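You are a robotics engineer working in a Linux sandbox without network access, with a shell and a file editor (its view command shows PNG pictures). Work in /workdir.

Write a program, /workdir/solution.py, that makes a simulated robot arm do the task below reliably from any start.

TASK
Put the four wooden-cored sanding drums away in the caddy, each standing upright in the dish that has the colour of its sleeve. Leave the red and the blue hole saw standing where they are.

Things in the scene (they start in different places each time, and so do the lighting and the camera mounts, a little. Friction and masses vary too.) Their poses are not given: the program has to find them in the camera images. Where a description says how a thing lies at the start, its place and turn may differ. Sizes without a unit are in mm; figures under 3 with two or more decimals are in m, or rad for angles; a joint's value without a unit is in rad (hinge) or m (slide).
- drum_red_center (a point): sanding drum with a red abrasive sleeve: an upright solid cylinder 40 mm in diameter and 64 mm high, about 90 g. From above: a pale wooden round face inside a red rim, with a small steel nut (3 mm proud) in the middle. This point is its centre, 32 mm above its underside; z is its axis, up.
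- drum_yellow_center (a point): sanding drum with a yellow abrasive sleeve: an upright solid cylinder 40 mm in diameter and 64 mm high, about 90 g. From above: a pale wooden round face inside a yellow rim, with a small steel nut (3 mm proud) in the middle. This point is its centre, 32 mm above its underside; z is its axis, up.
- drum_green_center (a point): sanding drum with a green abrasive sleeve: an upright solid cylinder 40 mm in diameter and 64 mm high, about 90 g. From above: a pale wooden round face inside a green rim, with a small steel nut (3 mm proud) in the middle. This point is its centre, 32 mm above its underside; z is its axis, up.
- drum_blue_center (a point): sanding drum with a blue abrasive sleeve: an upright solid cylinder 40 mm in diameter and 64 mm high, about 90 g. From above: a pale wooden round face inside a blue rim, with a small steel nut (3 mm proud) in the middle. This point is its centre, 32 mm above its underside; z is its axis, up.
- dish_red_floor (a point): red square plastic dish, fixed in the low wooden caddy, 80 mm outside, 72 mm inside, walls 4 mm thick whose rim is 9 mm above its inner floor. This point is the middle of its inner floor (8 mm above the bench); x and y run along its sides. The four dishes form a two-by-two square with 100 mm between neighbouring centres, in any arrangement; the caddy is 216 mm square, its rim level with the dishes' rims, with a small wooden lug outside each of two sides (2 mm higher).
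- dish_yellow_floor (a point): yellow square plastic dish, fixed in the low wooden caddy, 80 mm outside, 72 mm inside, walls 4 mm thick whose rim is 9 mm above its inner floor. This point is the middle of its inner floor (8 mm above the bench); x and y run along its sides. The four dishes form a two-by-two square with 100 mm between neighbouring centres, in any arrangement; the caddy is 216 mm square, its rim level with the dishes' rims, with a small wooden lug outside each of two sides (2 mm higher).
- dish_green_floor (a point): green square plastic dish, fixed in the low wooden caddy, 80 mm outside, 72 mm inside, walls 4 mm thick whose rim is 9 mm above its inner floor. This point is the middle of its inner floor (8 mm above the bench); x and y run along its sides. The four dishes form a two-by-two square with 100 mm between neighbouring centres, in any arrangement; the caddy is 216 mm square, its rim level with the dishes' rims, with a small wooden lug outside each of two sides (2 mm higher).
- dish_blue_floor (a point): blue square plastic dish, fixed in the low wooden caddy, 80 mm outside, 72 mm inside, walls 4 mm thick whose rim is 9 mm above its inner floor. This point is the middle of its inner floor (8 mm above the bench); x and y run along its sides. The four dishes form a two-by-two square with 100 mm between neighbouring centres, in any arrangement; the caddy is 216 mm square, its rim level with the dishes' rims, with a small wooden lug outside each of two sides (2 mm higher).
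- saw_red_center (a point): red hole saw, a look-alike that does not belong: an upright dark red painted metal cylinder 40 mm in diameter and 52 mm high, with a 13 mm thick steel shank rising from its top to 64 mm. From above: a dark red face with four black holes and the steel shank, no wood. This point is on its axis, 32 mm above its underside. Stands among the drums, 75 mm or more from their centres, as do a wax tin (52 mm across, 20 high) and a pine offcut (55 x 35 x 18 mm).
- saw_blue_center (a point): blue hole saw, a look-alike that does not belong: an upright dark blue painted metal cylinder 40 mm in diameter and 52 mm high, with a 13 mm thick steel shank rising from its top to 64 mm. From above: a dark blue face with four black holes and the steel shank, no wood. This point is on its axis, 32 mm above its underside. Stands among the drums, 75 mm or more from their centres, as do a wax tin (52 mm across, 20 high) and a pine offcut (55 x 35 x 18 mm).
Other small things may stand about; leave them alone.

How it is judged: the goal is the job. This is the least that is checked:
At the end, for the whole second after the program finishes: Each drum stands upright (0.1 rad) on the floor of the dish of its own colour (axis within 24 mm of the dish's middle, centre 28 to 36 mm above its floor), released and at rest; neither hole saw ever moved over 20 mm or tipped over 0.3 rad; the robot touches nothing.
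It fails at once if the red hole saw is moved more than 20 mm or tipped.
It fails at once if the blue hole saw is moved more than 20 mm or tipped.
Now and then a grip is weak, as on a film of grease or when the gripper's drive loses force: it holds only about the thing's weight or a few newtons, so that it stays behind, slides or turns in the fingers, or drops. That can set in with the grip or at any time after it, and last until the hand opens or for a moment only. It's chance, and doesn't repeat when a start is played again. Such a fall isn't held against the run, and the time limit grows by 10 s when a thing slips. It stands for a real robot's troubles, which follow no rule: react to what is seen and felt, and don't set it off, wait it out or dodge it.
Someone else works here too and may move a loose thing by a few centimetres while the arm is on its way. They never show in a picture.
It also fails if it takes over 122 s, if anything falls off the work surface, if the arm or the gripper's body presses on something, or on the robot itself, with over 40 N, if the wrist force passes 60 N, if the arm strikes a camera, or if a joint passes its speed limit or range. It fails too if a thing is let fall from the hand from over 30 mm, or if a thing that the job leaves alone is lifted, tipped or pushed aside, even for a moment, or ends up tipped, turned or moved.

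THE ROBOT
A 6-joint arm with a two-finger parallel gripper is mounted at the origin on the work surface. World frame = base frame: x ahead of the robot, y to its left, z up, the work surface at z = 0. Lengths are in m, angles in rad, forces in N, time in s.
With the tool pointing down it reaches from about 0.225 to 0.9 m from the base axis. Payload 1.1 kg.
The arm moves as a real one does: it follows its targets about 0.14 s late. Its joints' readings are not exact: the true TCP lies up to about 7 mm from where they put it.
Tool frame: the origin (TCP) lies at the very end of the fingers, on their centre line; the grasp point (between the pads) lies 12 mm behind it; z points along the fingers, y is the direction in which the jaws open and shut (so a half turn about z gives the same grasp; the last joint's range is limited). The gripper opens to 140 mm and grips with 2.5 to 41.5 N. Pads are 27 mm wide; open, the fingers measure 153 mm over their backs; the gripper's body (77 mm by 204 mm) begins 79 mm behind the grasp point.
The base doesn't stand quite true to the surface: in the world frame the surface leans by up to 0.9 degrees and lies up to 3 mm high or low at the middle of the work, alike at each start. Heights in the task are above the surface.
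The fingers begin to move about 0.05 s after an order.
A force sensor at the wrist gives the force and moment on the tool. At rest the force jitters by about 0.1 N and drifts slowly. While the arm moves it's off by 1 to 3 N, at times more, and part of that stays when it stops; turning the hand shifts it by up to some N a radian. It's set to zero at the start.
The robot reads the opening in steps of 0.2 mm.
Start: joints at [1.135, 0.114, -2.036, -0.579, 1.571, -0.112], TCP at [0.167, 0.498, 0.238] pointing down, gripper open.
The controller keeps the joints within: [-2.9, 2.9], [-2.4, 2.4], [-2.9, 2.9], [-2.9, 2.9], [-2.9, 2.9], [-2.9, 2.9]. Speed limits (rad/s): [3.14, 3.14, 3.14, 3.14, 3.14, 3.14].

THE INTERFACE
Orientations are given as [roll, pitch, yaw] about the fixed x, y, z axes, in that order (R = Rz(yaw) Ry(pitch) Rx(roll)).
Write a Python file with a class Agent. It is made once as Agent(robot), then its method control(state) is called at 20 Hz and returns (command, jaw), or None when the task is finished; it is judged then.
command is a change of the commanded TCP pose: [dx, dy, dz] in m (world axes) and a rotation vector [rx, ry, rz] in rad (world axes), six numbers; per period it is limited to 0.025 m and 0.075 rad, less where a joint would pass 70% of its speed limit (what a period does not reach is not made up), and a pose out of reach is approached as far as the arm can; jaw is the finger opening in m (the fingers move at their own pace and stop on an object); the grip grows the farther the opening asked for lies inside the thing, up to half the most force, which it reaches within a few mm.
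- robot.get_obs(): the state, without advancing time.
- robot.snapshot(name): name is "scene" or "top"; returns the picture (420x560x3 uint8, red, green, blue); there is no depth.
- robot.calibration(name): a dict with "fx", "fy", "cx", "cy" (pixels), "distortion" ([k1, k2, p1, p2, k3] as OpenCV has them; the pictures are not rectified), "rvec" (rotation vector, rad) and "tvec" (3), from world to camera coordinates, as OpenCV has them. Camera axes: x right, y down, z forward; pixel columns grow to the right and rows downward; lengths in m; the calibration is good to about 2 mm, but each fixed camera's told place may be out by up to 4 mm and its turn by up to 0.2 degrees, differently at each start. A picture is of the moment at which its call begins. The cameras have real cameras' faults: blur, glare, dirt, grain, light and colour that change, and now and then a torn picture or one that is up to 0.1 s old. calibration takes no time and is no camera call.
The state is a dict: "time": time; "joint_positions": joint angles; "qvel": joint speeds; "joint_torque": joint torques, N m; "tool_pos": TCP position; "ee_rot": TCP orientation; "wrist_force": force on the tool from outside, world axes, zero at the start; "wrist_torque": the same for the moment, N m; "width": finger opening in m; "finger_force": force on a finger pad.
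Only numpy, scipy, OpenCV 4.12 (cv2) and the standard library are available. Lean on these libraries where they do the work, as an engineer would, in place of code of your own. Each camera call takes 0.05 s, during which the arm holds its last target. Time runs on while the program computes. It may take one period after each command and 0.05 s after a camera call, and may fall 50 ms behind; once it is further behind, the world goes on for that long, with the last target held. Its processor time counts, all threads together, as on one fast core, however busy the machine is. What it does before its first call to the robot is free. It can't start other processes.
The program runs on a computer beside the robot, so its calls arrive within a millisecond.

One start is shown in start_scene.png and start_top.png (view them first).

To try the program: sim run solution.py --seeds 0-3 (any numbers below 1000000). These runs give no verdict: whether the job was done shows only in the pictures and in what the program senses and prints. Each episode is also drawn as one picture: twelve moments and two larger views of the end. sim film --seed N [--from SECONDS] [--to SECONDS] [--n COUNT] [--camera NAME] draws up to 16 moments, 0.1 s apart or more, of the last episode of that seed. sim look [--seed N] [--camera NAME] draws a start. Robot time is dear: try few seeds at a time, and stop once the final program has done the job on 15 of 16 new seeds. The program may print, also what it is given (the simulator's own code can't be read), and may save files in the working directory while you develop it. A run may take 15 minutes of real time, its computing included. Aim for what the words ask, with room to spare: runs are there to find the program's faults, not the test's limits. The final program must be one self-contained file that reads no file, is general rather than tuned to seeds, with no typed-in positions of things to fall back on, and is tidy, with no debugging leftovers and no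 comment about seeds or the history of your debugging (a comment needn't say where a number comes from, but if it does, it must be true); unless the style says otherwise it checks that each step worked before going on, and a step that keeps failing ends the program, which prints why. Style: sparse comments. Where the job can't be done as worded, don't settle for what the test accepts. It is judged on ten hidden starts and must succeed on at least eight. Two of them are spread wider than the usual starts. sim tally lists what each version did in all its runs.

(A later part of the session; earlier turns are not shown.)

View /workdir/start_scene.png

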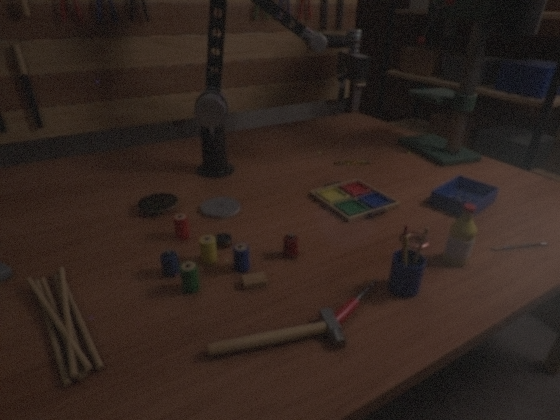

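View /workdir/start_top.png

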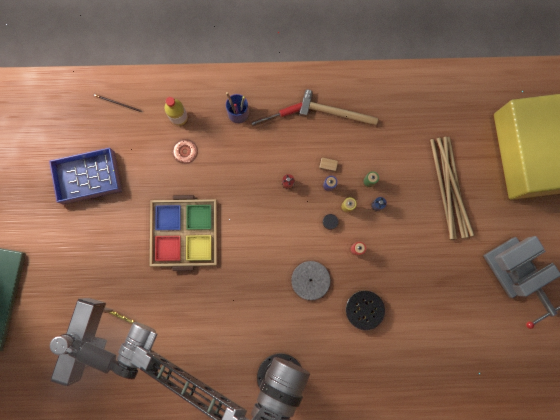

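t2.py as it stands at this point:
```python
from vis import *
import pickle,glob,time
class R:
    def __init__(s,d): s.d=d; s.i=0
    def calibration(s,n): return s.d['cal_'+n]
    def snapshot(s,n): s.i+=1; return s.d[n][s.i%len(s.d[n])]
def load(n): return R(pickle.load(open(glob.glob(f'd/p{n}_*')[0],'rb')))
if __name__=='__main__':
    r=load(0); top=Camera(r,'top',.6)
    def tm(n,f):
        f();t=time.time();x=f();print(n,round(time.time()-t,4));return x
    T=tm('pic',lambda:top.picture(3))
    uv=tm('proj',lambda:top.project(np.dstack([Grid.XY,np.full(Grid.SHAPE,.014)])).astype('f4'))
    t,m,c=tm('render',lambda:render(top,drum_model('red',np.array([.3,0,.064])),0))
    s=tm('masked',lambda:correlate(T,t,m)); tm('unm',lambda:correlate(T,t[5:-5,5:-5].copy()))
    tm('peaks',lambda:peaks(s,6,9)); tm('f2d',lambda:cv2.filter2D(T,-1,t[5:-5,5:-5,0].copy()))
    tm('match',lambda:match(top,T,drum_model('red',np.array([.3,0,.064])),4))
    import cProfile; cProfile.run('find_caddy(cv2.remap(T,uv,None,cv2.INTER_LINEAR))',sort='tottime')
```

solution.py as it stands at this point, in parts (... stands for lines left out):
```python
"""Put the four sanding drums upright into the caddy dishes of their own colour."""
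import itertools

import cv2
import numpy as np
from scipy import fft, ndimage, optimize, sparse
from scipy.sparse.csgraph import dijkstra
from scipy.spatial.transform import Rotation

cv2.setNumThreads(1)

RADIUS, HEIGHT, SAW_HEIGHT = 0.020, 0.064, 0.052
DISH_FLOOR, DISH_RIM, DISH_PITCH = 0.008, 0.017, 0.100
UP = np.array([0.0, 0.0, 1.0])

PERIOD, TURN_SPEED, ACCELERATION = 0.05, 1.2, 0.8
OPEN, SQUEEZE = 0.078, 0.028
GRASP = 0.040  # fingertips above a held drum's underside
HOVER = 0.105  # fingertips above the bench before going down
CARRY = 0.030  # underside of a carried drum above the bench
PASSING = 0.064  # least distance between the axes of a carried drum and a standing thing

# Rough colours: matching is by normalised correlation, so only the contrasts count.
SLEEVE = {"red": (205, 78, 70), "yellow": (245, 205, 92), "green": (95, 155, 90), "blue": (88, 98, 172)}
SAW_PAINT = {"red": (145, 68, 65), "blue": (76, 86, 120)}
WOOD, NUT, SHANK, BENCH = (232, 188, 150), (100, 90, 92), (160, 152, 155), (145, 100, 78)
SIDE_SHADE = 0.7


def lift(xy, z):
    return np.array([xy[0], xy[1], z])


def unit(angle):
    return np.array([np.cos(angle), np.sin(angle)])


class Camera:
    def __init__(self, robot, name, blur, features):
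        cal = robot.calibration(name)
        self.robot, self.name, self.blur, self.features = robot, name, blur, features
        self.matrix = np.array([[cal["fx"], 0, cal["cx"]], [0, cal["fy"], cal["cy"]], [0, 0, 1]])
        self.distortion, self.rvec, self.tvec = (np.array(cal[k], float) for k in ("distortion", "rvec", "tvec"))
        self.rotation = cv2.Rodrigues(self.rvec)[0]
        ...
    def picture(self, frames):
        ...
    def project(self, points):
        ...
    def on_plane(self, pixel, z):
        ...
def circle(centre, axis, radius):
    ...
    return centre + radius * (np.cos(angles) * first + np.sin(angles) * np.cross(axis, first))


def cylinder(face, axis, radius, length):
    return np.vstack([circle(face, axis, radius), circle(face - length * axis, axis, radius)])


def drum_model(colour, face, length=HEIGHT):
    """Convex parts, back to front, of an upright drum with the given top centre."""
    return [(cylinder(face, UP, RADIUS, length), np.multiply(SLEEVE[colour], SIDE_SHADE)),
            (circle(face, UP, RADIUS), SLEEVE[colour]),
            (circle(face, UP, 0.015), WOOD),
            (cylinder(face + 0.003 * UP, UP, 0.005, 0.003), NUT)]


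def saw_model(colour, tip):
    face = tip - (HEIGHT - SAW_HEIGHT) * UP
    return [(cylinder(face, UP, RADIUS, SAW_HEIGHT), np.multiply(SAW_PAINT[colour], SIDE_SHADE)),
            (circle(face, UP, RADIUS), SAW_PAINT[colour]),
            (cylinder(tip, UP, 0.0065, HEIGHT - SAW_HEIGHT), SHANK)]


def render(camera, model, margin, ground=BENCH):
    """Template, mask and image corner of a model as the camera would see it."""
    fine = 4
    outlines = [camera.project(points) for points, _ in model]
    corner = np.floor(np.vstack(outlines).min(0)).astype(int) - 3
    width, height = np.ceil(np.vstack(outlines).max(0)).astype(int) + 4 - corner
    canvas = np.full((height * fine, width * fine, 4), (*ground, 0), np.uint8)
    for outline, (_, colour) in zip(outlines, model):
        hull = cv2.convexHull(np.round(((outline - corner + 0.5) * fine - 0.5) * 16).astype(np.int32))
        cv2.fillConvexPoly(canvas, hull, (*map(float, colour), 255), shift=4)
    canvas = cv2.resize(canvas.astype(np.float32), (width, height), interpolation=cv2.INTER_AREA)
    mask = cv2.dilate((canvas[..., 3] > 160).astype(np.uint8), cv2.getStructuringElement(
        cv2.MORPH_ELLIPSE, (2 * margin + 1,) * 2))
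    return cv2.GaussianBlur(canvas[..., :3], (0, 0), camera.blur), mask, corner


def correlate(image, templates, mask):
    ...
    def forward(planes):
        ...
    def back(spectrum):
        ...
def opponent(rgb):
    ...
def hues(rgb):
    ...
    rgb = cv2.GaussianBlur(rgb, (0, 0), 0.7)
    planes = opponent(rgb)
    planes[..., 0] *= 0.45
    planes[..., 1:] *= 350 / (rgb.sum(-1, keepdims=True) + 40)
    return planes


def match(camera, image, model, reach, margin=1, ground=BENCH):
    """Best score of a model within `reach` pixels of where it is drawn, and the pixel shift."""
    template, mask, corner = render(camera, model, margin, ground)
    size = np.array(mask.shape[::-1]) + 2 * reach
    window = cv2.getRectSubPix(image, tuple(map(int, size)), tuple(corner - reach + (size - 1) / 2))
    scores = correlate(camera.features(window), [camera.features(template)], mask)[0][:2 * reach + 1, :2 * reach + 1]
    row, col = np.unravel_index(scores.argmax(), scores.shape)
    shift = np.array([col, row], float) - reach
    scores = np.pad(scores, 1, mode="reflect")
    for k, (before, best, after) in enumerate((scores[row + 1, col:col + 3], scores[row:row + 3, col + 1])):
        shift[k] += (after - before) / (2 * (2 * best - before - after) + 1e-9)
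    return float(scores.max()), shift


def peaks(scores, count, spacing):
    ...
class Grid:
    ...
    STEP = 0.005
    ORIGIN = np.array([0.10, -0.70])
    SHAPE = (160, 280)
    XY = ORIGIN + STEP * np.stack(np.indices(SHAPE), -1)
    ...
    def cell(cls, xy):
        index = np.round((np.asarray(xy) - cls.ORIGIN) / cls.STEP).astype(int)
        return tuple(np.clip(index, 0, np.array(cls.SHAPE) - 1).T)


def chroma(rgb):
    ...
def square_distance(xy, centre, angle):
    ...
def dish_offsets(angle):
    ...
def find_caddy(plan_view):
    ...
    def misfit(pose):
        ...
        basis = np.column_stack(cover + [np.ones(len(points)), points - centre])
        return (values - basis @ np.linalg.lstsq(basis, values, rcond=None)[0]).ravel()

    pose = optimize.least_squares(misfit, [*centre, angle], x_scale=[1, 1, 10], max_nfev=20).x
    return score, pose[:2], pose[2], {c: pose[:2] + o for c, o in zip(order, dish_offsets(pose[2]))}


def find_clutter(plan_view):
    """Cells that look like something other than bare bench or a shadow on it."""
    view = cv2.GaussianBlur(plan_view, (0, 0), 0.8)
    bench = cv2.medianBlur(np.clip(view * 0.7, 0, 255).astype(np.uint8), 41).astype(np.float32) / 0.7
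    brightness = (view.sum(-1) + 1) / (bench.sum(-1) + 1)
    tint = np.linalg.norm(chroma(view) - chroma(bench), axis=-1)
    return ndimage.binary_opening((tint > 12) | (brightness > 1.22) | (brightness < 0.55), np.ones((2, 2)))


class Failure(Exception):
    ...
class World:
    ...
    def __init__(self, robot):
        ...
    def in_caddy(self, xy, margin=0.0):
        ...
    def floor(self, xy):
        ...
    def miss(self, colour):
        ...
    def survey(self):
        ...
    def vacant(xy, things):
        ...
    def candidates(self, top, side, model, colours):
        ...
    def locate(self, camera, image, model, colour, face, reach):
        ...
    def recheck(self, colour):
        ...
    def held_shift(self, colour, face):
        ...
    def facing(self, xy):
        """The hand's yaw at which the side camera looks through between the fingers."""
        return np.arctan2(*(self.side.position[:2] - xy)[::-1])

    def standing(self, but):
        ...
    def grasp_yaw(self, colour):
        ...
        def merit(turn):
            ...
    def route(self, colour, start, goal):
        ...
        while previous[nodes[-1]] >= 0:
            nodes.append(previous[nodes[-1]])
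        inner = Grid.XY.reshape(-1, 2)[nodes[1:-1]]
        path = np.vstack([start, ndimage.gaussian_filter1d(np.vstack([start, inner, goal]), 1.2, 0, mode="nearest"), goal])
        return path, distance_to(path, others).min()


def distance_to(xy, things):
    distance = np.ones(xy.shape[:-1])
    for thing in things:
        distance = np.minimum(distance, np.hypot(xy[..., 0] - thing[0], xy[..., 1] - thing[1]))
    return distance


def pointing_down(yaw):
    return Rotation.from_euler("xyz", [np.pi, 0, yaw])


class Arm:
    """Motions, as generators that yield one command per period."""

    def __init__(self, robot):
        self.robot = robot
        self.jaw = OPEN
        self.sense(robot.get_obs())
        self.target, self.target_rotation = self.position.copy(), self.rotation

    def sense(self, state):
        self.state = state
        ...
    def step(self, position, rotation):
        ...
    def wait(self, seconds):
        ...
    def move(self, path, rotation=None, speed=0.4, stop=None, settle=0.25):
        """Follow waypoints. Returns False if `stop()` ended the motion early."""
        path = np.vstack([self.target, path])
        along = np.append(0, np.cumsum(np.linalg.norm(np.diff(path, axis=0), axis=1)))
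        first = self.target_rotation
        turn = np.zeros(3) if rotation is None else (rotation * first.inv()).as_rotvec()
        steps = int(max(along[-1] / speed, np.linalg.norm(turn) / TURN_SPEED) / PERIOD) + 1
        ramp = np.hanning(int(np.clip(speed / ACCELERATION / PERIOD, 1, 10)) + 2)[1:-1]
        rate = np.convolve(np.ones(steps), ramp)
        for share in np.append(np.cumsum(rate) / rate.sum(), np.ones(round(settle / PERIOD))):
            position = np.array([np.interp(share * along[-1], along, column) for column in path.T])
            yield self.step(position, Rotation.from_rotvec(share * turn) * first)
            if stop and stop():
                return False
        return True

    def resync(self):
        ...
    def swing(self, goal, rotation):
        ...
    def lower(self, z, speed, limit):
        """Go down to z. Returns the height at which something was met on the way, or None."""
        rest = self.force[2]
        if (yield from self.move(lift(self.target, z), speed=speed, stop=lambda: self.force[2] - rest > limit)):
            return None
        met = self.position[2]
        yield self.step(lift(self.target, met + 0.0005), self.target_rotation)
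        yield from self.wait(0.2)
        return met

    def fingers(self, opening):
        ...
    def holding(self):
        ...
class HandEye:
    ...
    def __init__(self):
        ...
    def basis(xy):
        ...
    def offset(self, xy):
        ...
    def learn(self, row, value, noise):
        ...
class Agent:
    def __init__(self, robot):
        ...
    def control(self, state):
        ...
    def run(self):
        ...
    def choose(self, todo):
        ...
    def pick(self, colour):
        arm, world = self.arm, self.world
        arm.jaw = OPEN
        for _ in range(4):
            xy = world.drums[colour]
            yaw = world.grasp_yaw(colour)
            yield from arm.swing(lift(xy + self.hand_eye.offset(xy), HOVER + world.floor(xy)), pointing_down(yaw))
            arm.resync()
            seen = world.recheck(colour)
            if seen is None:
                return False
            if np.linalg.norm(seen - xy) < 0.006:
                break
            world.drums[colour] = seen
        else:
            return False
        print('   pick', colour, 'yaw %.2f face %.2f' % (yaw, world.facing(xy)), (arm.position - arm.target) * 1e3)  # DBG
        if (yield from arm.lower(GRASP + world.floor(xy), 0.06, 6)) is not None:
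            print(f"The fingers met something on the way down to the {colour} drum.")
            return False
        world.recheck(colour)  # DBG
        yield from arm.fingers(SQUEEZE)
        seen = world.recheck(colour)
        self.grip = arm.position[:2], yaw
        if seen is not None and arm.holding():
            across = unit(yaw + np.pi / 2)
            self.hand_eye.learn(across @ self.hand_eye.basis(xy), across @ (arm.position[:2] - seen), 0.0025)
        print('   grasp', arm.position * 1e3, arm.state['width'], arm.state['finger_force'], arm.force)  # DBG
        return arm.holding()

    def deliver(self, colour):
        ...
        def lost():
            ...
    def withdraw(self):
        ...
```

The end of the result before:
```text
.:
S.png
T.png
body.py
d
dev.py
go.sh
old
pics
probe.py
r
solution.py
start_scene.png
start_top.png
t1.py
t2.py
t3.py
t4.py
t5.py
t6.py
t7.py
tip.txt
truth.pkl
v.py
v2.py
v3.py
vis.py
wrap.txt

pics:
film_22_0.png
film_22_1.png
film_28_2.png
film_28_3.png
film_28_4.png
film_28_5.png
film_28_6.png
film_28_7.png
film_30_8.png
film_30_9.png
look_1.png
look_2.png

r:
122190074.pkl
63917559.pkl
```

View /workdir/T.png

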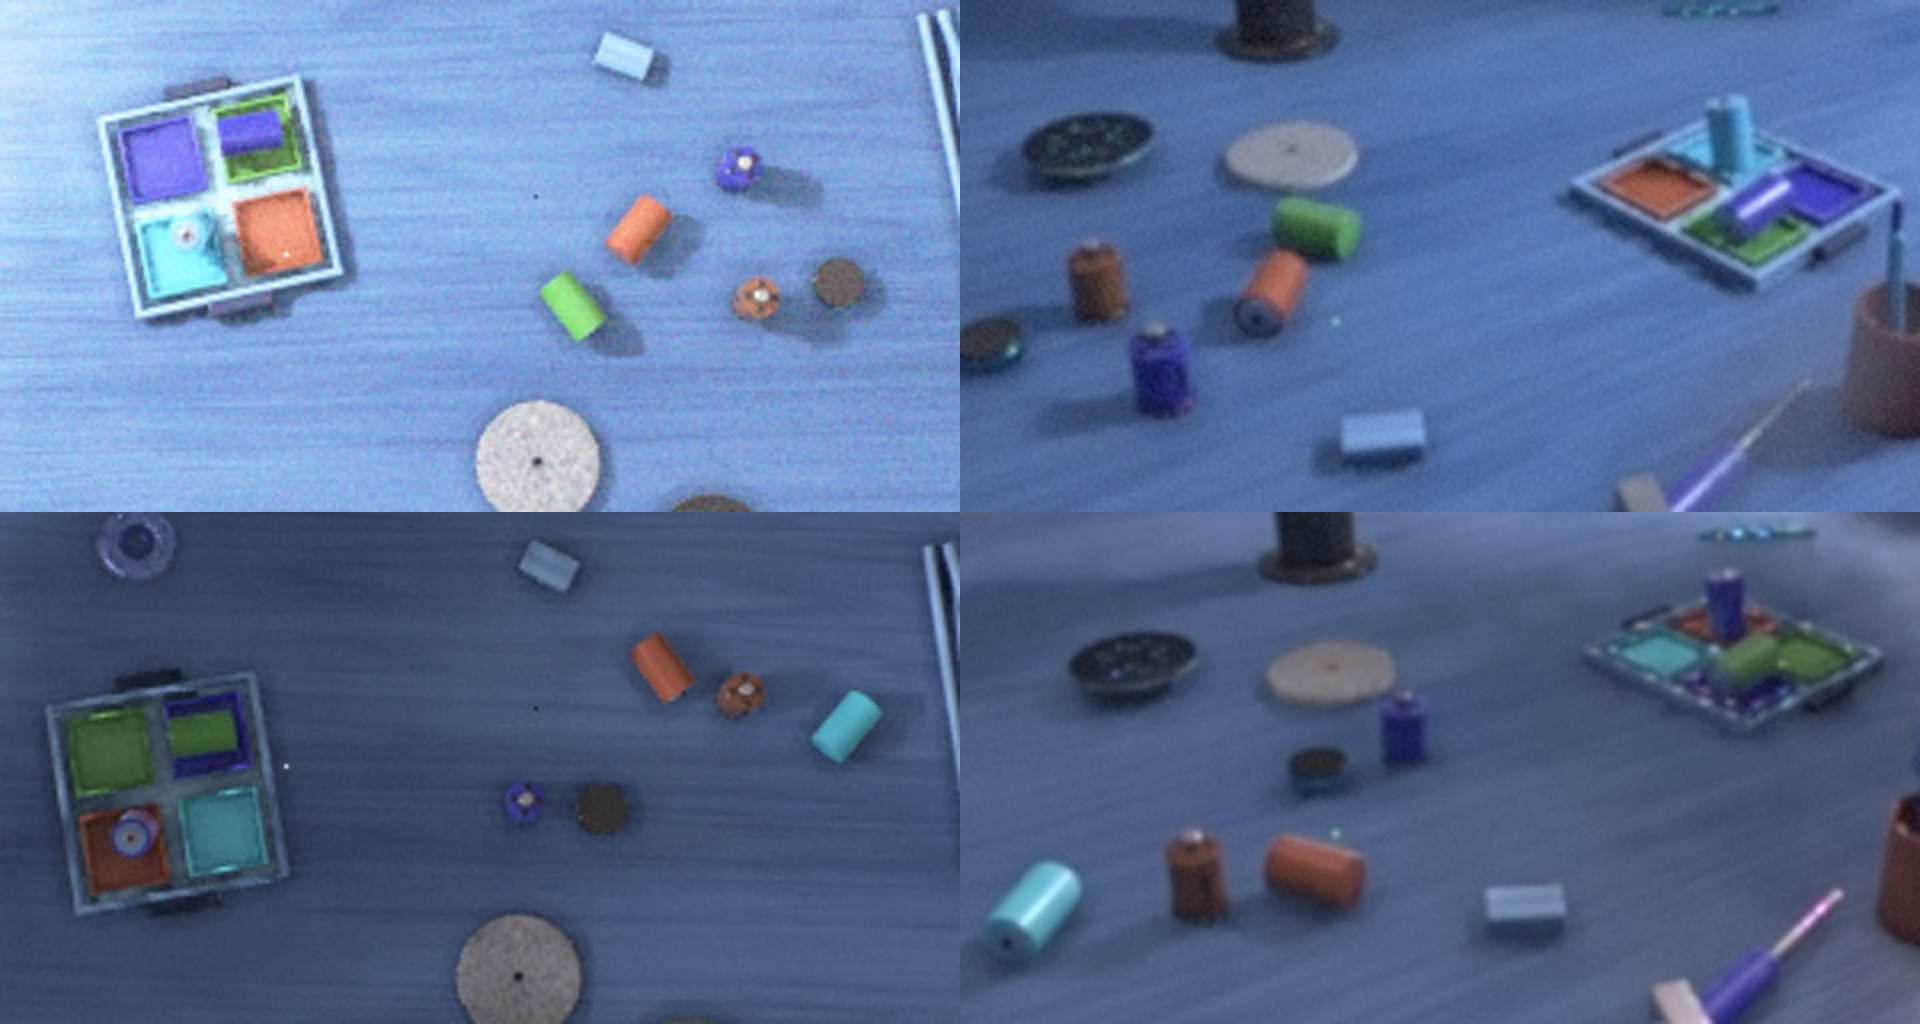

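```bash
cd /workdir; cp solution.py v1.py; python - <<'E'
s=open('v1.py').read()
head=s[:s.index('def find_clutter')]
a=head.index('PERIOD, TURN'); b=head.index('# Rough colours')
head=head[:a]+'''PERIOD, TURN_SPEED, ACCELERATION = 0.05, 1.2, 1.0
OPEN, SQUEEZE = 0.078, 0.032
GRASP = 0.040  # fingertips above a held drum's underside
HOVER = 0.105  # fingertips above the floor before going down
CARRY = 0.029  # underside of a carried drum above the bench: low, so that a dropped one stays upright
PASSING = 0.062  # least distance between the axes of a carried drum and a standing thing
LEAN = np.pi / 6  # the hand's tilt when it takes a fallen drum
TRIES = 6

'''+head[b:]
a=head.index('def drum_model'); b=head.index('def saw_model')
head=head[:a]+'''def drum_model(colour, face, axis=UP, face_shows=True):
    """Convex parts, back to front, of a drum with the given centre of its wooden face."""
    parts = [(cylinder(face, axis, RADIUS, HEIGHT), np.multiply(SLEEVE[colour], SIDE_SHADE)),
             (circle(face, axis, RADIUS), SLEEVE[colour]),
             (circle(face, axis, 0.015), WOOD),
             (cylinder(face + 0.003 * axis, axis, 0.005, 0.003), NUT)]
    return parts if face_shows else parts[:1]


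'''+head[b:]
head=head.replace("margin, ground=BENCH):","margin):").replace("(*ground, 0)","(*BENCH, 0)").replace("margin=1, ground=BENCH","margin=1").replace("render(camera, model, margin, ground)","render(camera, model, margin)")
head=head.replace('''class Camera:''','''def distance_to(xy, things):
    distance = np.ones(xy.shape[:-1])
    for thing in things:
        distance = np.minimum(distance, np.hypot(xy[..., 0] - thing[0], xy[..., 1] - thing[1]))
    return distance


def pointing_down(yaw, tilt=0.0):
    """The hand's orientation, tilted about the direction in which the jaws move."""
    return Rotation.from_euler("xyz", [np.pi, 0, yaw]) * Rotation.from_euler("y", tilt)


class Failure(Exception):
    """The job cannot be finished."""


class Camera:''')
head=head.replace('''        return tuple(np.clip(index, 0, np.array(cls.SHAPE) - 1).T)
''','''        return tuple(np.moveaxis(np.clip(index, 0, np.array(cls.SHAPE) - 1), -1, 0))

    @classmethod
    def distance(cls, mask):
        return ndimage.distance_transform_edt(~mask) * cls.STEP

    @classmethod
    def cheapest_path(cls, cost, start, goal):
        index = np.arange(cost.size).reshape(cls.SHAPE)
        steps = np.array([(0, 1), (1, 0), (1, 1), (1, -1), (1, 2), (2, 1), (1, -2), (2, -1)])
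        tails = np.tile(index[2:-2, 2:-2].ravel(), (len(steps), 1))
        heads = tails + (steps @ (cls.SHAPE[1], 1))[:, None]
        weights = (cost.ravel()[tails] + cost.ravel()[heads]) * np.hypot(*steps.T)[:, None]
        graph = sparse.csr_matrix((weights.ravel(), (tails.ravel(), heads.ravel())), (cost.size,) * 2)
        previous = dijkstra(graph, False, index[cls.cell(goal)], return_predecessors=True)[1]
        nodes = [index[cls.cell(start)]]
        while previous[nodes[-1]] >= 0:
            nodes.append(previous[nodes[-1]])
        path = np.vstack([start, cls.XY.reshape(-1, 2)[nodes[1:-1]], goal])
        return np.vstack([start, ndimage.gaussian_filter1d(path, 1.2, 0, mode="nearest"), goal])
''')
open('head.py','w').write(head)
E
cat > body.py <<'E'
def bare_bench(plan_view):
    return cv2.medianBlur(np.clip(plan_view * 0.7, 0, 255).astype(np.uint8), 41).astype(np.float32) / 0.7


def find_clutter(plan_view):
    """Cells that look like something other than bare bench or a shadow on it."""
    view, bench = cv2.GaussianBlur(plan_view, (0, 0), 0.8), bare_bench(plan_view)
    brightness = (view.sum(-1) + 1) / (bench.sum(-1) + 1)
    tint = np.linalg.norm(chroma(view) - chroma(bench), axis=-1)
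    return ndimage.binary_opening((tint > 12) | (brightness > 1.22) | (brightness < 0.55), np.ones((2, 2)))


def find_lying(plan_view, empty_view, sleeve):
    """Score, centre and heading of the drum-sized patch that has most clearly turned to the sleeve's colour."""
    view = plan_view * np.median((empty_view + 1) / (plan_view + 1), axis=(0, 1))
    changed = (np.linalg.norm(chroma(view) - chroma(empty_view), axis=-1)
               + 60 * abs(np.log((view.sum(-1) + 1) / (empty_view.sum(-1) + 1))))
    unlike = np.linalg.norm(chroma(view) - chroma(sleeve), axis=-1) / np.linalg.norm(chroma(sleeve) - chroma(BENCH))
    evidence = (np.clip(changed / 15, 0, 1) * np.clip(2 - 2.5 * unlike, 0, 1)).astype(np.float32)
    local = Grid.STEP * (np.stack(np.indices((19, 19)), -1) - 9)
    best = (-np.inf,)
    for angle in np.arange(0, np.pi, np.pi / 24):
        depth = np.minimum(HEIGHT / 2 - abs(local @ unit(angle)), RADIUS - abs(local @ unit(angle + np.pi / 2)))
        inside = np.clip(depth / Grid.STEP + 0.5, 0, 1)
        around = np.clip(depth / Grid.STEP + 2.5, 0, 1) - inside
        scores = signal.fftconvolve(evidence, inside / inside.sum() - 0.5 * around / around.sum(), "same")
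        if scores.max() > best[0]:
            best = scores.max(), Grid.XY[np.unravel_index(scores.argmax(), Grid.SHAPE)], angle
    return best


class World:
    """What the cameras know. Places are as the top camera sees them."""
    PLAN_HEIGHT = 0.014

    def __init__(self, robot):
        self.top, self.side = Camera(robot, "top", 0.7, opponent), Camera(robot, "scene", 1.1, hues)
        plane = np.dstack([Grid.XY, np.full(Grid.SHAPE, self.PLAN_HEIGHT)])
        self.plan_pixels = self.top.project(plane).astype(np.float32)
        self.dishes, self.drums, self.saws, self.lying = {}, {}, {}, {}
        self.caddy_centre = self.caddy_angle = self.empty_view = self.clutter = None
        self.side_errors, self.side_error = {}, np.zeros(2)  # where the side camera puts things, less the top one
        self.strays = []  # places to which drums seem to have been moved since the last survey
        self.nut_hints = {}

    def in_caddy(self, xy, margin=0.0):
        return square_distance(xy, self.caddy_centre, self.caddy_angle) < 0.108 + margin

    def floor(self, xy):
        return DISH_FLOOR if self.in_caddy(xy) else 0.0

    def from_dish(self, xy, colour):
        return square_distance(xy, self.dishes[colour], self.caddy_angle)

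    def facing(self, xy):
        """The hand's yaw at which the side camera looks through between the fingers."""
        return np.arctan2(*(self.side.position[:2] - xy)[::-1])

    def survey(self, frames=3):
        """Find everything anew. The arm must be out of the way."""
        top, side = self.top.picture(frames), self.side.picture(frames)
        plan_view = cv2.remap(top, self.plan_pixels, None, cv2.INTER_LINEAR)
        if not self.dishes:
            score, self.caddy_centre, self.caddy_angle, dishes = find_caddy(plan_view)
            if score < 0.5:
                return
            self.dishes = dishes
        self.clutter = find_clutter(plan_view) & ~self.in_caddy(Grid.XY, 0.03)
        self.drums, self.lying, self.strays, saws = {}, {}, [], {}
        for score, colour, xy, side_error in self.candidates(top, side, drum_model, SLEEVE, 0):
            if score > 0.62 and colour not in self.drums and distance_to(xy, self.drums.values()) > 0.03:
                self.drums[colour], self.side_errors[colour] = xy, side_error
        if self.drums:
            self.side_error = np.median([self.side_errors[c] for c in self.drums], axis=0)
        if self.empty_view is None:
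            taken = distance_to(Grid.XY, self.drums.values()) < 0.04
            self.empty_view = np.where(taken[..., None], bare_bench(plan_view), plan_view)
        for colour in SLEEVE:
            if colour not in self.drums:
                self.seek_lying(colour, plan_view, side)
        drums = [*self.drums.values(), *(centre for centre, _ in self.lying.values())]
        for score, colour, xy, _ in self.candidates(top, side, saw_model, SAW_PAINT, 1):
            if (score > 0.45 and colour not in saws and not self.in_caddy(xy)
                    and distance_to(xy, [*drums, *saws.values()]) > 0.033):
                saws[colour] = xy
        self.saws.update(saws)

    def candidates(self, top, side, model, colours, margin):
        """Score, colour, place and the side camera's error for likely upright cylinders, best first."""
        low = np.maximum(self.plan_pixels.min((0, 1)), 0).astype(int)
        high = self.plan_pixels.max((0, 1)).astype(int)
        below = lift(self.top.position, HEIGHT)
        templates, masks, corners = zip(*(render(self.top, model(colour, below), margin) for colour in colours))
        maps = correlate(opponent(top[low[1]:high[1], low[0]:high[0]]), map(opponent, templates), masks[0])
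        found = []
        for colour, scores in zip(colours, maps):
            for peak in peaks(scores[:-len(masks[0]), :-len(masks[0])], 4, 9):
                pixel = low + peak + self.top.project(below) - corners[0]
                z = HEIGHT + self.floor(self.top.on_plane(pixel, HEIGHT))
                top_score, xy = self.locate(self.top, top, model, colour, lift(self.top.on_plane(pixel, z), z), 2)
                side_score, side_xy = self.locate(self.side, side, model, colour, lift(xy + self.side_error, z), 6)
                score = 0.45 * scores[peak[1], peak[0]] + 0.3 * top_score + 0.25 * side_score
                found.append((score, colour, xy, side_xy - xy))
        return sorted(found, key=lambda candidate: -candidate[0])

    def locate(self, camera, image, model, colour, face, reach):
        margin = 0 if camera is self.top and self.in_caddy(face[:2]) else 1
        score, shift = match(camera, image, model(colour, face), reach, margin)
        return score, camera.on_plane(camera.project(face) + shift, face[2])

    def seek_lying(self, colour, plan_view, side):
        """Note the centre of a fallen drum and the direction in which its nut points."""
        sleeve = np.median(self.empty_view[self.from_dish(Grid.XY, colour) < 0.03], axis=0)
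        score, xy, angle = find_lying(plan_view, self.empty_view, sleeve)
        if score < 0.3:
            return
        z = RADIUS + 1.5 * self.floor(xy)
        xy = self.top.on_plane(self.top.project(lift(xy, self.PLAN_HEIGHT)), z)

        def likeness(nut):
            if colour in self.nut_hints:
                return nut @ self.nut_hints[colour]
            face = lift(xy + self.side_error + nut * HEIGHT / 2, z)
            shows = nut @ (self.side.position - face)[:2] > 0
            return match(self.side, side, drum_model(colour, face, lift(nut, 0), shows), 2, 2)[0]

        self.lying[colour] = xy, max(unit(angle), -unit(angle), key=likeness)

    def recheck(self, colour):
        """Where the side camera now sees a standing drum, or None. Notes other drums that have moved."""
        image, result = self.side.picture(3), None
        for other, xy in self.drums.items():
            error = self.side_errors[other]
            score, seen = self.locate(self.side, image, drum_model, other, lift(xy + error, HEIGHT + self.floor(xy)), 18)
            if other == colour:
                result = seen - error if score > 0.4 else None
            elif score > 0.65 and not self.in_caddy(xy) and distance_to(seen - error, self.obstacles(colour)) > 0.012:
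                self.strays.append(seen - error)
        return result

    def sag(self, colour, face):
        """How far below `face` the side camera sees the face of a held drum."""
        face = face + lift(self.side_error, 0)
        _, shift = match(self.side, self.side.picture(1), drum_model(colour, face), 9, 2)
        return 0.01 * shift[1] / (self.side.project(face - 0.01 * UP) - self.side.project(face))[1]

    def face_is_up(self, colour, face):
        image, face = self.side.picture(4), face + lift(self.side_error, 0)
        wooden, plain = (match(self.side, image, drum_model(colour, face, UP, shows), 6, 2)[0] for shows in (True, False))
        return wooden > plain

    def obstacles(self, colour):
        """The axes of the saws and of the drums other than this one."""
        places = [xy for c, xy in self.drums.items() if c != colour] + [*self.saws.values(), *self.strays]
        places += [xy + end * nut for c, (xy, nut) in self.lying.items() if c != colour for end in (-0.018, 0.018)]
        return places

    def clutter_distance(self, known):
        """Distance of each cell from the nearest thing that is not at one of the known places."""
        return Grid.distance(self.clutter & (distance_to(Grid.XY, known) > 0.042))

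    def best_yaw(self, colour, xy):
        """The yaw that keeps the open fingers and the gripper's body clear of other things."""
        others = self.obstacles(colour)
        clutter = self.clutter_distance([*others, xy])
        fingers = np.array([(x, side * (OPEN / 2 + 0.007)) for x in (-0.0135, 0, 0.0135) for side in (-1, 1)])
        body = np.array([(x, y) for x in (-0.04, 0, 0.04) for y in (-0.102, 0.102)])

        def merit(turn):
            yaw = self.facing(xy) + turn
            axes = np.array([unit(yaw), unit(yaw + np.pi / 2)])
            tips, ends = xy + fingers @ axes, xy + body @ axes
            outer = ends[np.linalg.norm(ends, axis=1) > np.linalg.norm(xy)]
            return (min(distance_to(tips, others).min() - RADIUS, 0.032) - 0.005 * abs(turn)
                    + 0.3 * min(clutter[Grid.cell(tips)].min(), 0.012) + 0.2 * min(clutter[Grid.cell(outer)].min(), 0.03))

        return self.facing(xy) + max(np.linspace(-np.pi / 2, np.pi / 2, 37), key=merit)

    def route(self, colour):
        """A way to its dish for a drum carried low, and whether it clears all that stands."""
        start, others = self.drums[colour], self.obstacles(colour)
        distance, reach = distance_to(Grid.XY, others), np.linalg.norm(Grid.XY, axis=-1)
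        cells = np.column_stack(Grid.cell([start, *others, *self.dishes.values()])[::-1]).astype(np.int32)
        outside = Grid.distance(cv2.fillConvexPoly(np.zeros(Grid.SHAPE), cv2.convexHull(cells), 1) > 0)
        cost = (1 + 6 * np.clip((0.105 - distance) / 0.04, 0, None) ** 2 + 500 * (distance < PASSING + 0.003)
                + 4 * np.clip((0.05 - self.clutter_distance([*others, start])) / 0.025, 0, 2)
                + self.in_caddy(Grid.XY, 0.035) + 6 * np.clip((outside - 0.05) / 0.03, 0, None) ** 2
                + 2000 * np.clip(np.maximum(0.28 - reach, reach - 0.72), 0, None))
        path = Grid.cheapest_path(cost, start, self.dishes[colour])
        needed = min(PASSING, distance_to(start, others) - 0.002)
        return path, distance_to(path, others).min() > max(needed, 0.052)

    def standing_room(self, colour, xy, yaw, sign):
        """A free spot near `xy`, and a yaw, at which a steeply tilted hand can stand a drum up."""
        others = self.obstacles(colour)
        room = np.minimum(distance_to(Grid.XY, others) - RADIUS, self.clutter_distance([*others, xy]))
        spots = Grid.XY[::3, ::3].reshape(-1, 2)
        reach = np.linalg.norm(spots, axis=1)
        spots = spots[(reach > 0.38) & (reach < 0.62) & ~self.in_caddy(spots, 0.06)]
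        options = []
        for turn in (-np.pi / 2, np.pi / 2):
            yaws = np.arctan2(spots[:, 1], spots[:, 0]) + turn
            back, across = -sign * unit(yaws).T, unit(yaws + np.pi / 2).T
            body = np.min([room[Grid.cell(spots + b * back + a * across)]
                           for b in (0.07, 0.11, 0.15, 0.19) for a in np.linspace(-0.1, 0.1, 6)], axis=0)
            merit = (np.minimum(np.minimum(room[Grid.cell(spots)] - 0.04, body), 0.04)
                     - 0.02 * np.linalg.norm(spots - xy, axis=1) - (abs(yaws - yaw) > 2.8))
            options.append((merit.max(), spots[merit.argmax()], yaws[merit.argmax()]))
        merit, spot, yaw = max(options, key=lambda option: option[0])
        if merit < 0.01:
            raise Failure(f"there is no room to stand the {colour} drum up")
        return spot, yaw


class HandEye:
    """Kalman filter for the offset, linear across the bench, from places seen to the arm's readings there."""

    def __init__(self):
        self.mean = np.zeros(6)
        self.covariance = np.diag([0.005] * 2 + [0.012] * 4) ** 2
        self.middle = Grid.XY.mean((0, 1))

    def basis(self, xy):
        return np.hstack([np.eye(2), np.kron(np.eye(2), xy - self.middle)])

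    def to_arm(self, xy):
        return xy + self.basis(xy) @ self.mean

    def to_seen(self, xy):
        return xy - self.basis(xy) @ self.mean

    def sighting(self, angle, seen, reading):
        """The equation that says `seen` and `reading` are the same place along the given direction."""
        return np.append(unit(angle) @ self.basis(seen), unit(angle) @ (reading - seen))

    def learn(self, equation, noise):
        row, value = equation[:-1], equation[-1]
        gain = self.covariance @ row
        variance = row @ gain + noise ** 2
        surprise = value - row @ self.mean
        if surprise ** 2 < 12 * variance:
            self.mean += gain * surprise / variance
            self.covariance -= np.outer(gain, gain) / variance


class Arm:
    """Motions, as generators that yield one command per period."""

    def __init__(self, robot):
        self.jaw = OPEN
        self.sense(robot.get_obs())
        self.target, self.target_rotation = self.position.copy(), self.rotation

    def sense(self, state):
        self.position = np.array(state["tool_pos"])
        self.rotation = Rotation.from_euler("xyz", state["ee_rot"])
        self.force = np.array(state["wrist_force"])
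        self.width, self.grip = state["width"], state["finger_force"]

    def holding(self):
        return self.jaw == SQUEEZE and abs(self.width - 2 * RADIUS) < 0.004

    def firm(self):
        return self.holding() and self.grip > 12

    def step(self, position, rotation):
        shift = position - self.target
        turn = (rotation * self.target_rotation.inv()).as_rotvec()
        shift *= min(1, 0.0249 / (np.linalg.norm(shift) + 1e-12))
        turn *= min(1, 0.0749 / (np.linalg.norm(turn) + 1e-12))
        self.target = self.target + shift
        self.target_rotation = Rotation.from_rotvec(turn) * self.target_rotation
        return np.concatenate([shift, turn]), self.jaw

    def wait(self, seconds):
        for _ in range(round(seconds / PERIOD)):
            yield self.step(self.target, self.target_rotation)

    def move(self, path, rotation=None, speed=0.45, stop=None, settle=0.25, turn_speed=TURN_SPEED):
        """Follow waypoints. Returns False if `stop()` ended the motion early."""
        path = np.vstack([self.target, path])
        along = np.append(0, np.cumsum(np.linalg.norm(np.diff(path, axis=0), axis=1)))
        first = self.target_rotation
        turn = np.zeros(3) if rotation is None else (rotation * first.inv()).as_rotvec()
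        steps = int(max(along[-1] / speed, np.linalg.norm(turn) / turn_speed) / PERIOD) + 1
        ramp = np.hanning(int(np.clip(speed / ACCELERATION / PERIOD, 1, 10)) + 2)[1:-1]
        rate = np.convolve(np.ones(steps), ramp)
        for share in np.append(np.cumsum(rate) / rate.sum(), np.ones(round(settle / PERIOD))):
            position = np.array([np.interp(share * along[-1], along, column) for column in path.T])
            yield self.step(position, Rotation.from_rotvec(share * turn) * first)
            if stop and stop():
                return False
        return True

    def swing(self, goal, rotation, **options):
        """Travel about the base, and make up for what the controller has dropped on the way."""
        share = np.linspace(0, 1, 20)[1:, None]
        first, last = (np.array([np.hypot(*p[:2]), np.arctan2(p[1], p[0]), p[2]]) for p in (self.target, goal))
        radius, angle, z = (first + share * (last - first)).T
        yield from self.move(np.column_stack([*(radius * unit(angle)), z]), rotation, settle=0.35, **options)
        for _ in range(3):
            if np.linalg.norm(goal - self.position) < 0.004 and (rotation * self.rotation.inv()).magnitude() < 0.03:
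                return
            yield from self.wait(0.3)
            self.target, self.target_rotation = self.position, self.rotation
            yield from self.move(goal, rotation, 0.1, settle=0.35, turn_speed=0.6)
        raise Failure("the arm does not reach the pose it was sent to")

    def lower(self, z, speed, limit):
        """Go down to z. Returns the height at which something was met on the way, or None."""
        rest = self.force[2]
        if (yield from self.move(lift(self.target, z), speed=speed, stop=lambda: self.force[2] - rest > limit)):
            return None
        met = self.position[2]
        yield self.step(lift(self.target, met + 0.0005), self.target_rotation)
        yield from self.wait(0.2)
        return met

    def fingers(self, opening):
        self.jaw = opening
        yield from self.wait(0.15)
        for _ in range(40):
            before = self.width
            yield from self.wait(PERIOD)
            if abs(self.width - before) < 0.0003:
                break

    def let_go(self):
        yield from self.fingers(OPEN)
        yield from self.move(lift(self.target, max(self.target[2], HOVER + 0.015)), speed=0.15, settle=0)


class CarryWatch:
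    """Tells a carrying motion to stop: at once after a drop or a bump, at a free spot if the grip is failing."""

    def __init__(self, agent, colour):
        self.arm, self.world, self.hand_eye, self.colour = agent.arm, agent.world, agent.hand_eye, colour
        self.start = self.world.drums[colour]
        self.clutter = self.world.clutter_distance([self.start])
        self.rest, self.first_sag = self.arm.force, self.sag()
        self.periods = self.low_sightings = 0
        self.trouble = None

    def sag(self):
        x, y, z = self.arm.position
        return self.world.sag(self.colour, lift(self.hand_eye.to_seen(np.array([x, y])), z + HEIGHT - GRASP))

    def free_below(self):
        xy = self.hand_eye.to_seen(self.arm.target[:2])
        return np.linalg.norm(xy - self.start) < 0.005 or (
            self.clutter[Grid.cell(xy)] > 0.04 and not self.world.in_caddy(xy, 0.035))

    def __call__(self):
        if not self.arm.holding():
            self.trouble = "slipped out of the fingers"
            return True
        if np.linalg.norm(self.arm.force - self.rest) > 12:
            self.trouble = "bumped into something"
            return True
        self.periods += 1
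        if not self.trouble and not self.arm.firm():
            self.trouble = "is only weakly held"
        if not self.trouble and (self.periods % 4 == 0 or self.low_sightings) and self.free_below():
            self.low_sightings = self.low_sightings + 1 if self.sag() - max(self.first_sag, -0.003) > 0.008 else 0
            if self.low_sightings > 1:
                self.trouble = "is sliding in the fingers"
        return bool(self.trouble) and self.free_below()


class Agent:
    def __init__(self, robot):
        self.arm, self.world, self.hand_eye = Arm(robot), World(robot), HandEye()
        self.lookout = self.arm.position.copy()
        self.seated = {}  # drums felt to meet their dish's floor, and where they were then seen
        self.doubted = {}  # places at which the side camera has disagreed with a survey
        self.pad_offset = self.release = None
        self.program = self.run()

    def control(self, state):
        self.arm.sense(state)
        try:
            return next(self.program, None)
        except Failure as failure:
            print(f"Stopped: {failure}.")
            return None

    def run(self):
        arm, world = self.arm, self.world
        yield from self.look()
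        for xy in world.drums.values():
            for turn, noise in ((0, 0.020), (np.pi / 2, 0.010)):
                self.hand_eye.learn(self.hand_eye.sighting(world.facing(xy) + turn, xy, xy + world.side_error), noise)
        tries = dict.fromkeys(SLEEVE, 0)
        while len(self.seated) < len(SLEEVE):
            colour = self.choose()
            tries[colour] += 1
            if tries[colour] > TRIES:
                raise Failure(f"the {colour} drum is not in its dish after {TRIES} tries")
            yield from self.stand_up(colour) if colour in world.lying else self.put_away(colour)
            yield from arm.let_go()
            yield from arm.swing(self.lookout, pointing_down(world.facing(self.lookout[:2]) + 1))
            yield from self.look()
            self.review()
        misses = ", ".join(f"{c} {1000 * world.from_dish(xy, c):.0f} mm" for c, xy in self.seated.items())
        print(f"All four drums stand in their dishes. Off the middle: {misses}.")

    def look(self):
        world = self.world
        for frames in (3, 5, 7):
            world.survey(frames)
            if len(world.drums) + len(world.lying) == len(SLEEVE) and len(world.saws) == len(SAW_PAINT):
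                return
            yield from self.arm.wait(0.3)
        if not world.dishes:
            raise Failure("the caddy cannot be found")

    def review(self):
        """Confirm the last placement, learn from it, and reopen the case of any drum that has shifted."""
        world, hand_eye = self.world, self.hand_eye
        self.seated = {c: xy for c, xy in self.seated.items()
                       if c in world.drums and np.linalg.norm(world.drums[c] - xy) < 0.005}
        if self.release and self.release[0] in world.drums:
            colour, reading, yaw = self.release
            xy = world.drums[colour]
            hand_eye.learn(hand_eye.sighting(yaw + np.pi / 2, xy, reading), 0.002)
            hand_eye.learn(hand_eye.sighting(yaw, xy, reading) - self.pad_offset, 0.002)
            if world.from_dish(xy, colour) < 0.014:
                self.seated[colour] = xy
        self.release = None

    def choose(self):
        """Fallen drums first, then those for the far dishes, while the way to them is free."""
        world = self.world
        if world.lying:
            return next(iter(world.lying))
        todo = [c for c in world.drums if c not in self.seated]
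        if not todo:
            raise Failure("cannot find the drum coloured " + " or ".join(c for c in SLEEVE if c not in world.drums))
        source = np.mean([world.drums[c] for c in todo], axis=0)
        todo = [c for c in todo if distance_to(world.dishes[c], world.obstacles(c)) > PASSING]
        if not todo:
            raise Failure("the remaining dishes are blocked")
        todo.sort(key=lambda c: -np.linalg.norm(world.dishes[c] - source))
        return next((c for c in todo if world.route(c)[1]), todo[0])

    def put_away(self, colour):
        """Take a standing drum to its dish. One that had to be set down on the way is gripped anew."""
        arm, world = self.arm, self.world
        for _ in range(3):
            if not (yield from self.pick(colour)):
                return
            watch = CarryWatch(self, colour)
            yaw = world.best_yaw(colour, world.dishes[colour])
            arrived = yield from self.carry(colour, yaw, watch)
            if watch.trouble:
                print(f"The {colour} drum {watch.trouble}.")
            if arrived:
                yield from self.place(colour, yaw)
                return
            yield from arm.wait(0.15)
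            xy = self.hand_eye.to_seen(arm.target[:2])
            if not arm.holding() or not (yield from self.set_down(GRASP + world.floor(xy))):
                return
            world.drums[colour] = xy
            yield from arm.let_go()

    def pick(self, colour):
        arm, world = self.arm, self.world
        xy = world.drums[colour]
        yaw = world.best_yaw(colour, xy)
        yield from arm.swing(lift(self.hand_eye.to_arm(xy), HOVER + world.floor(xy)), pointing_down(yaw))
        if self.disturbed(colour):
            return False
        if (yield from arm.lower(GRASP + world.floor(xy), 0.05, 5)) is not None:
            print(f"The fingers met something on the way down to the {colour} drum.")
            return False
        if self.disturbed(colour):
            return False
        yield from arm.fingers(SQUEEZE)
        if not arm.holding():
            print(f"The fingers closed without the {colour} drum between them.")
            return False
        self.pad_offset = self.hand_eye.sighting(yaw, xy, arm.position[:2])
        seen = world.recheck(colour)
        if seen is not None and abs(yaw - world.facing(xy)) < 0.5 and not world.in_caddy(xy):
            self.hand_eye.learn(self.hand_eye.sighting(yaw + np.pi / 2, seen, arm.position[:2]), 0.0025)
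        return True

    def disturbed(self, colour):
        """Whether the drum or a neighbour seems moved. A fresh survey that finds it unmoved overrules this."""
        world = self.world
        xy, seen = world.drums[colour], world.recheck(colour)
        unmoved = seen is not None and np.linalg.norm(seen - xy) < 0.009 and distance_to(xy, world.strays) > 0.08
        if unmoved or (colour in self.doubted and np.linalg.norm(self.doubted[colour] - xy) < 0.003):
            return False
        print(f"The {colour} drum or its neighbour seems to have moved; looking again.")
        self.doubted[colour] = xy
        return True

    def carry(self, colour, yaw, watch):
        """Returns whether the drum has arrived above its dish."""
        arm, world = self.arm, self.world
        path, clear = world.route(colour)
        z = GRASP + (CARRY if clear else HEIGHT + DISH_FLOOR + 0.015)
        if not (yield from arm.move(lift(arm.target, z), speed=0.08, stop=watch, settle=0)):
            return False
        if not clear or distance_to(path[0], world.obstacles(colour)) > PASSING:
            if not (yield from arm.move(arm.target, pointing_down(world.facing(path[0])), 0.18, watch, 0)):
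                return False
        path = [lift(self.hand_eye.to_arm(xy), z) for xy in path]
        return (yield from arm.move(path, pointing_down(yaw), 0.18, watch))

    def place(self, colour, yaw):
        arm, expected = self.arm, GRASP + DISH_FLOOR
        if (yield from arm.lower(GRASP + DISH_RIM + 0.005, 0.05, 4)) is None and arm.holding():
            met = yield from arm.lower(expected - 0.008, 0.02, 3)
            if met is not None and abs(met - expected) < 0.005 and arm.holding():
                self.release = colour, arm.position[:2], yaw
                return
        print(f"The {colour} drum was not felt to meet the floor of its dish.")

    def set_down(self, z):
        """Lower a held drum that should meet the ground with the fingertips at z. Returns whether it is still held."""
        arm = self.arm
        if (yield from arm.lower(min(z + 0.006, arm.target[2]), 0.05, 4)) is None and arm.holding():
            yield from arm.lower(z - 0.005, 0.025, 3)
        return arm.holding()

    def stand_up(self, colour):
        """Grip a fallen drum with the hand leaning over its nut, turn it a quarter and leave it on the bench."""
        arm, world = self.arm, self.world
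        print(f"The {colour} drum has fallen over; standing it up.")
        xy, nut = world.lying[colour]
        sign, azimuth = np.copysign(1, nut @ xy), np.arctan2(xy[1], xy[0])
        yaw = azimuth + np.arcsin(sign * nut @ unit(azimuth + np.pi / 2))
        spot, spot_yaw = world.standing_room(colour, xy, yaw, sign)
        low, high = RADIUS - 0.006 + world.floor(xy), HOVER + 0.015
        arm.jaw = OPEN - 0.01
        yield from arm.swing(lift(self.hand_eye.to_arm(xy), high), pointing_down(yaw, -sign * LEAN), turn_speed=0.9)
        met = yield from arm.lower(low + 0.03, 0.05, 5)
        if met is None:
            met = yield from arm.lower(low, 0.03, 4)
        if met is not None:
            if met > low + 0.012:
                print(f"The fingers met something on the way down to the {colour} drum.")
                return
            yield from arm.move(lift(arm.target, met + 0.002), speed=0.05)
        low = arm.target[2]
        yield from arm.fingers(SQUEEZE)
        if not (yield from arm.move(lift(arm.target, high), speed=0.1, stop=lambda: not arm.firm(), settle=0)):
            print(f"The {colour} drum is not firmly held.")
            if arm.holding():
                yield from self.set_down(low)
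            return
        above, level = lift(self.hand_eye.to_arm(spot), high), pointing_down(spot_yaw, -sign * LEAN)
        yield from arm.swing(above, level, speed=0.3, turn_speed=0.9)
        yield from arm.swing(lift(above, 0.07), pointing_down(spot_yaw, sign * (np.pi / 2 - LEAN)), turn_speed=0.8)
        world.nut_hints.pop(colour, None)
        if arm.holding() and world.face_is_up(colour, lift(spot, 0.07 + HEIGHT / 2)):
            yield from self.set_down(HEIGHT / 2)
        elif arm.holding():
            print(f"The {colour} drum is upside down; laying it back to take it from the other end.")
            world.nut_hints[colour] = -sign * unit(spot_yaw)
            yield from arm.swing(arm.target, level, turn_speed=0.8)
            yield from self.set_down(RADIUS - 0.006)
        yield from arm.let_go()
        yield from arm.move(lift(arm.target, 0.16), pointing_down(spot_yaw), settle=0, turn_speed=0.9)
E
sed -i 's/from scipy import fft, ndimage, optimize, sparse/from scipy import fft, ndimage, optimize, signal, sparse/' head.py
cat head.py body.py > solution.py
cat > t8.py <<'E'
from solution import *
import solution as S
import pickle,glob,time
from t2 import load
np.set_printoptions(precision=0,suppress=True,linewidth=200)
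class R:
    def __init__(s,d): s.d=d; s.i=0
    def calibration(s,n): return s.d['cal_'+n]
    def snapshot(s,n):
        x=s.d['shots'][s.i]; assert x[0]==n; s.i+=1; return cv2.imdecode(x[2],1)
oc=World.candidates
def c(s,top,side,model,cols,m):
    f=oc(s,top,side,model,cols,m)
    if model is saw_model: g=[x for x in f if distance_to(x[2],s.drums.values())>.033 and not s.in_caddy(x[2])]
    else: g=f
    print(' |',*['%s %s'%(k[0],'/'.join('%.0f'%(x[0]*100) for x in [y for y in g if y[1]==k][:2])) for k in cols],end=''); return f
World.candidates=c
ol=S.find_lying
def l(*a):
    r=ol(*a); print(' L%.2f'%r[0],end=''); return r
S.find_lying=l
for n in range(20):
    w=World(load(n)); w.survey(); print('  dev',max(np.linalg.norm(e-w.side_error) for e in w.side_errors.values()).round(3))
for f in sorted(glob.glob('old/*.pkl'))+sorted(glob.glob('r/*.pkl')):
    d=pickle.load(open(f,'rb')); r=R(d); w=World(r); sh=d['shots']; print(f)
    while r.i<len(sh):
        if sh[r.i][0]=='top': w.survey(); print('  ',*[(c,xy*1e3,nut*10) for c,(xy,nut) in w.lying.items()])
        else: r.i+=1
E
OMP_NUM_THREADS=1 python t8.py | sed 's/array//g'
```

```text
 | r 91/39 y 82/48 g 83/52 b 88/51 | r 70/40 b 76/51  dev 0.006
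 | r 95/56 y 85/57 g 84/50 b 89/53 | r 73/34 b 81/60  dev 0.006
 | r 89/44 y 83/47 g 83/51 b 92/51 | r 63/35 b 83/49  dev 0.003
 | r 92/51 y 84/51 g 82/51 b 87/47 | r 69/23 b 78/54  dev 0.006
 | r 92/39 y 82/49 g 86/56 b 93/56 | r 58/30 b 83/59  dev 0.008
 | r 86/52 y 83/47 g 88/50 b 89/48 | r 70/37 b 78/56  dev 0.022
 | r 90/41 y 79/47 g 84/54 b 86/53 | r 65/28 b 80/54  dev 0.006
 | r 94/38 y 78/51 g 83/55 b 89/50 | r 60/36 b 82/59  dev 0.018
 | r 90/36 y 82/51 g 86/56 b 91/59 | r 63/26 b 81/57  dev 0.002
 | r 91/53 y 71/39 g 84/44 b 81/47 | r 69/36 b 81/49  dev 0.003
 | r 90/54 y 79/53 g 88/52 b 87/53 | r 73/32 b 87/56  dev 0.002
 | r 83/42 y 58/38 g 70/51 b 88/54 L0.72 | r 71/39 b 80/55  dev 0.004
 | r 90/43 y 82/50 g 85/55 b 89/47 | r 69/33 b 85/61  dev 0.002
 | r 91/54 y 76/45 g 88/51 b 85/54 | r 74/32 b 81/55  dev 0.006
 | r 93/44 y 83/38 g 86/51 b 89/54 | r 69/43 b 81/56  dev 0.003
 | r 93/41 y 85/48 g 85/51 b 90/51 | r 76/29 b 83/62  dev 0.004
 | r 89/43 y 83/49 g 85/50 b 88/55 | r 65/39 b 85/52  dev 0.006
 | r 90/50 y 84/49 g 91/51 b 90/54 | r 68/26 b 79/60  dev 0.004
 | r 91/48 y 77/46 g 85/48 b 84/48 | r 70/36 b 79/58  dev 0.003
 | r 91/52 y 80/52 g 85/50 b 86/50 | r 64/17 b 83/62  dev 0.004
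old/101881844.pkl
 | r 85/52 y 82/47 g 87/49 b 88/49 | r 70/38 b 78/58  
 | r 85/52 y 82/48 g 86/49 b 89/47 | r 69/39 b 77/57  
 | r 88/37 y 82/46 g 87/44 b 88/48 | r 70/39 b 78/58  
 | r 89/32 y 82/47 g 86/45 b 88/48 | r 69/37 b 78/58  
 | r 89/34 y 82/47 g 86/43 b 83/49 | r 69/38 b 78/58  
 | r 89/33 y 84/48 g 86/50 b 85/48 | r 69/38 b 78/57  
old/74944194.pkl
 | r 89/42 y 78/48 g 84/54 b 86/54 | r 65/37 b 80/53  
 | r 87/46 y 78/47 g 84/55 b 86/54 | r 65/43 b 79/52  
 | r 88/53 y 81/46 g 84/53 b 86/46 | r 66/40 b 80/56  
 | r 83/40 y 80/46 g 81/54 b 86/51 | r 66/39 b 80/51  
 | r 83/52 y 80/47 g 81/58 b 85/50 | r 65/40 b 81/56  
old/75511489.pkl
 | r 89/43 y 82/47 g 83/53 b 91/52 | r 65/35 b 83/50  
 | r 89/44 y 82/48 g 82/52 b 91/51 | r 64/36 b 82/48  
 | r 87/43 y 83/48 g 84/52 b 91/50 | r 64/37 b 84/45  
 | r 87/32 y 82/48 g 85/53 b 92/54 | r 63/35 b 84/49  
 | r 88/34 y 82/48 g 86/54 b 89/54 | r 64/38 b 84/45  
 | r 87/35 y 82/48 g 85/53 b 87/56 | r 65/41 b 85/49  
 | r 88/36 y 82/47 g 86/54 b 89/55 | r 64/37 b 85/48  
old/82587383.pkl
 | r 92/38 y 82/49 g 85/55 b 92/55 | r 57/30 b 83/59  
 | r 89/40 y 80/50 g 85/55 b 91/54 | r 57/29 b 82/59  
 | r 90/40 y 81/49 g 85/55 b 91/54 | r 58/29 b 82/60  
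 | r 90/40 y 82/49 g 85/57 b 85/56 | r 57/31 b 82/59  
 | r 89/40 y 82/48 g 85/56 b 85/55 | r 57/29 b 82/58  
 | r 90/35 y 82/48 g 84/57 b 85/56 | r 65/31 b 82/59  
old/89876297.pkl
 | r 91/34 y 82/48 g 83/51 b 87/52 | r 69/40 b 76/51  
 | r 89/34 y 81/48 g 83/55 b 90/53 | r 70/40 b 74/51  
 | r 89/36 y 81/48 g 83/53 b 82/52 | r 69/40 b 74/53  
 | r 90/38 y 81/48 g 83/53 b 82/48 | r 69/40 b 79/53  
 | r 89/39 y 79/48 g 82/53 b 83/53 | r 69/40 b 79/53  
 | r 90/40 y 79/48 g 83/52 b 82/53 | r 70/40 b 81/54  
old/90188112.pkl
 | r 93/40 y 77/51 g 83/55 b 88/55 | r 60/44 b 80/62  
 | r 94/39 y 78/51 g 83/53 b 84/50 | r 62/39 b 81/61  
 | r 93/38 y 76/51 g 85/53 b 82/56 | r 59/42 b 80/61  
 | r 87/38 y 75/51 g 85/55 b 82/53 | r 58/46 b 80/62  
 | r 87/36 y 77/51 g 84/53 b 83/55 | r 59/40 b 80/60  
r/122190074.pkl
 | r 91/52 y 70/35 g 84/44 b 81/46 | r 69/36 b 81/48  
 | r 53/40 y 70/41 g 84/50 b 81/47 L0.49 | r 70/37 b 81/50   ('red', ([651., 183.]), ([  1., -10.]))
 | r 40/40 y 73/40 g 85/51 b 80/48 L0.45 | r 70/24 b 82/47   ('red', ([651., 183.]), ([  1., -10.]))
 | r 40/39 y 72/41 g 49/43 b 79/48 L0.46 L0.88 | r 70/37 b 81/44   ('red', ([651., 183.]), ([  1., -10.])) ('green', ([ 469., -144.]), ([8., 6.]))
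 | r 41/40 y 71/40 g 49/45 b 47/47 L0.44 L0.88 L0.89 | r 70/39 b 80/59   ('red', ([651., 183.]), ([-1., 10.])) ('green', ([ 469., -144.]), ([-8., -6.])) ('blue', ([ 544., -214.]), ([ 8., -6.]))
 | r 42/40 y 72/39 g 49/45 b 46/46 L0.43 L0.88 L0.88 | r 70/37 b 82/60   ('red', ([651., 183.]), ([-1., 10.])) ('green', ([ 469., -144.]), ([-8., -6.])) ('blue', ([ 544., -214.]), ([ 8., -6.]))
r/63917559.pkl
 | r 90/32 y 80/52 g 85/55 b 90/58 | r 61/25 b 81/58  
 | r 90/48 y 80/51 g 55/41 b 90/57 L0.84 | r 71/26 b 81/56   ('green', ([538., 218.]), ([  1., -10.]))
 | r 69/47 y 81/50 g 55/45 b 90/56 L0.84 | r 70/27 b 81/54   ('green', ([538., 218.]), ([  1., -10.]))
 | r 71/47 y 80/51 g 46/45 b 57/42 L0.84 L0.88 | r 70/27 b 81/57   ('green', ([538., 218.]), ([  1., -10.])) ('blue', ([ 624., -244.]), ([-8., -6.]))
 | r 70/47 y 51/51 g 47/46 b 58/40 L0.84 L0.84 L0.88 | r 70/25 b 80/56   ('yellow', ([ 564., -433.]), ([-8.,  6.])) ('green', ([538., 218.]), ([  1., -10.])) ('blue', ([ 624., -244.]), ([-8., -6.]))
 | r 70/47 y 51/51 g 46/45 b 58/39 L0.84 L0.85 L0.88 | r 70/25 b 80/57   ('yellow', ([ 564., -433.]), ([-8.,  6.])) ('green', ([538., 218.]), ([  1., -10.])) ('blue', ([ 624., -244.]), ([-8., -6.]))
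```

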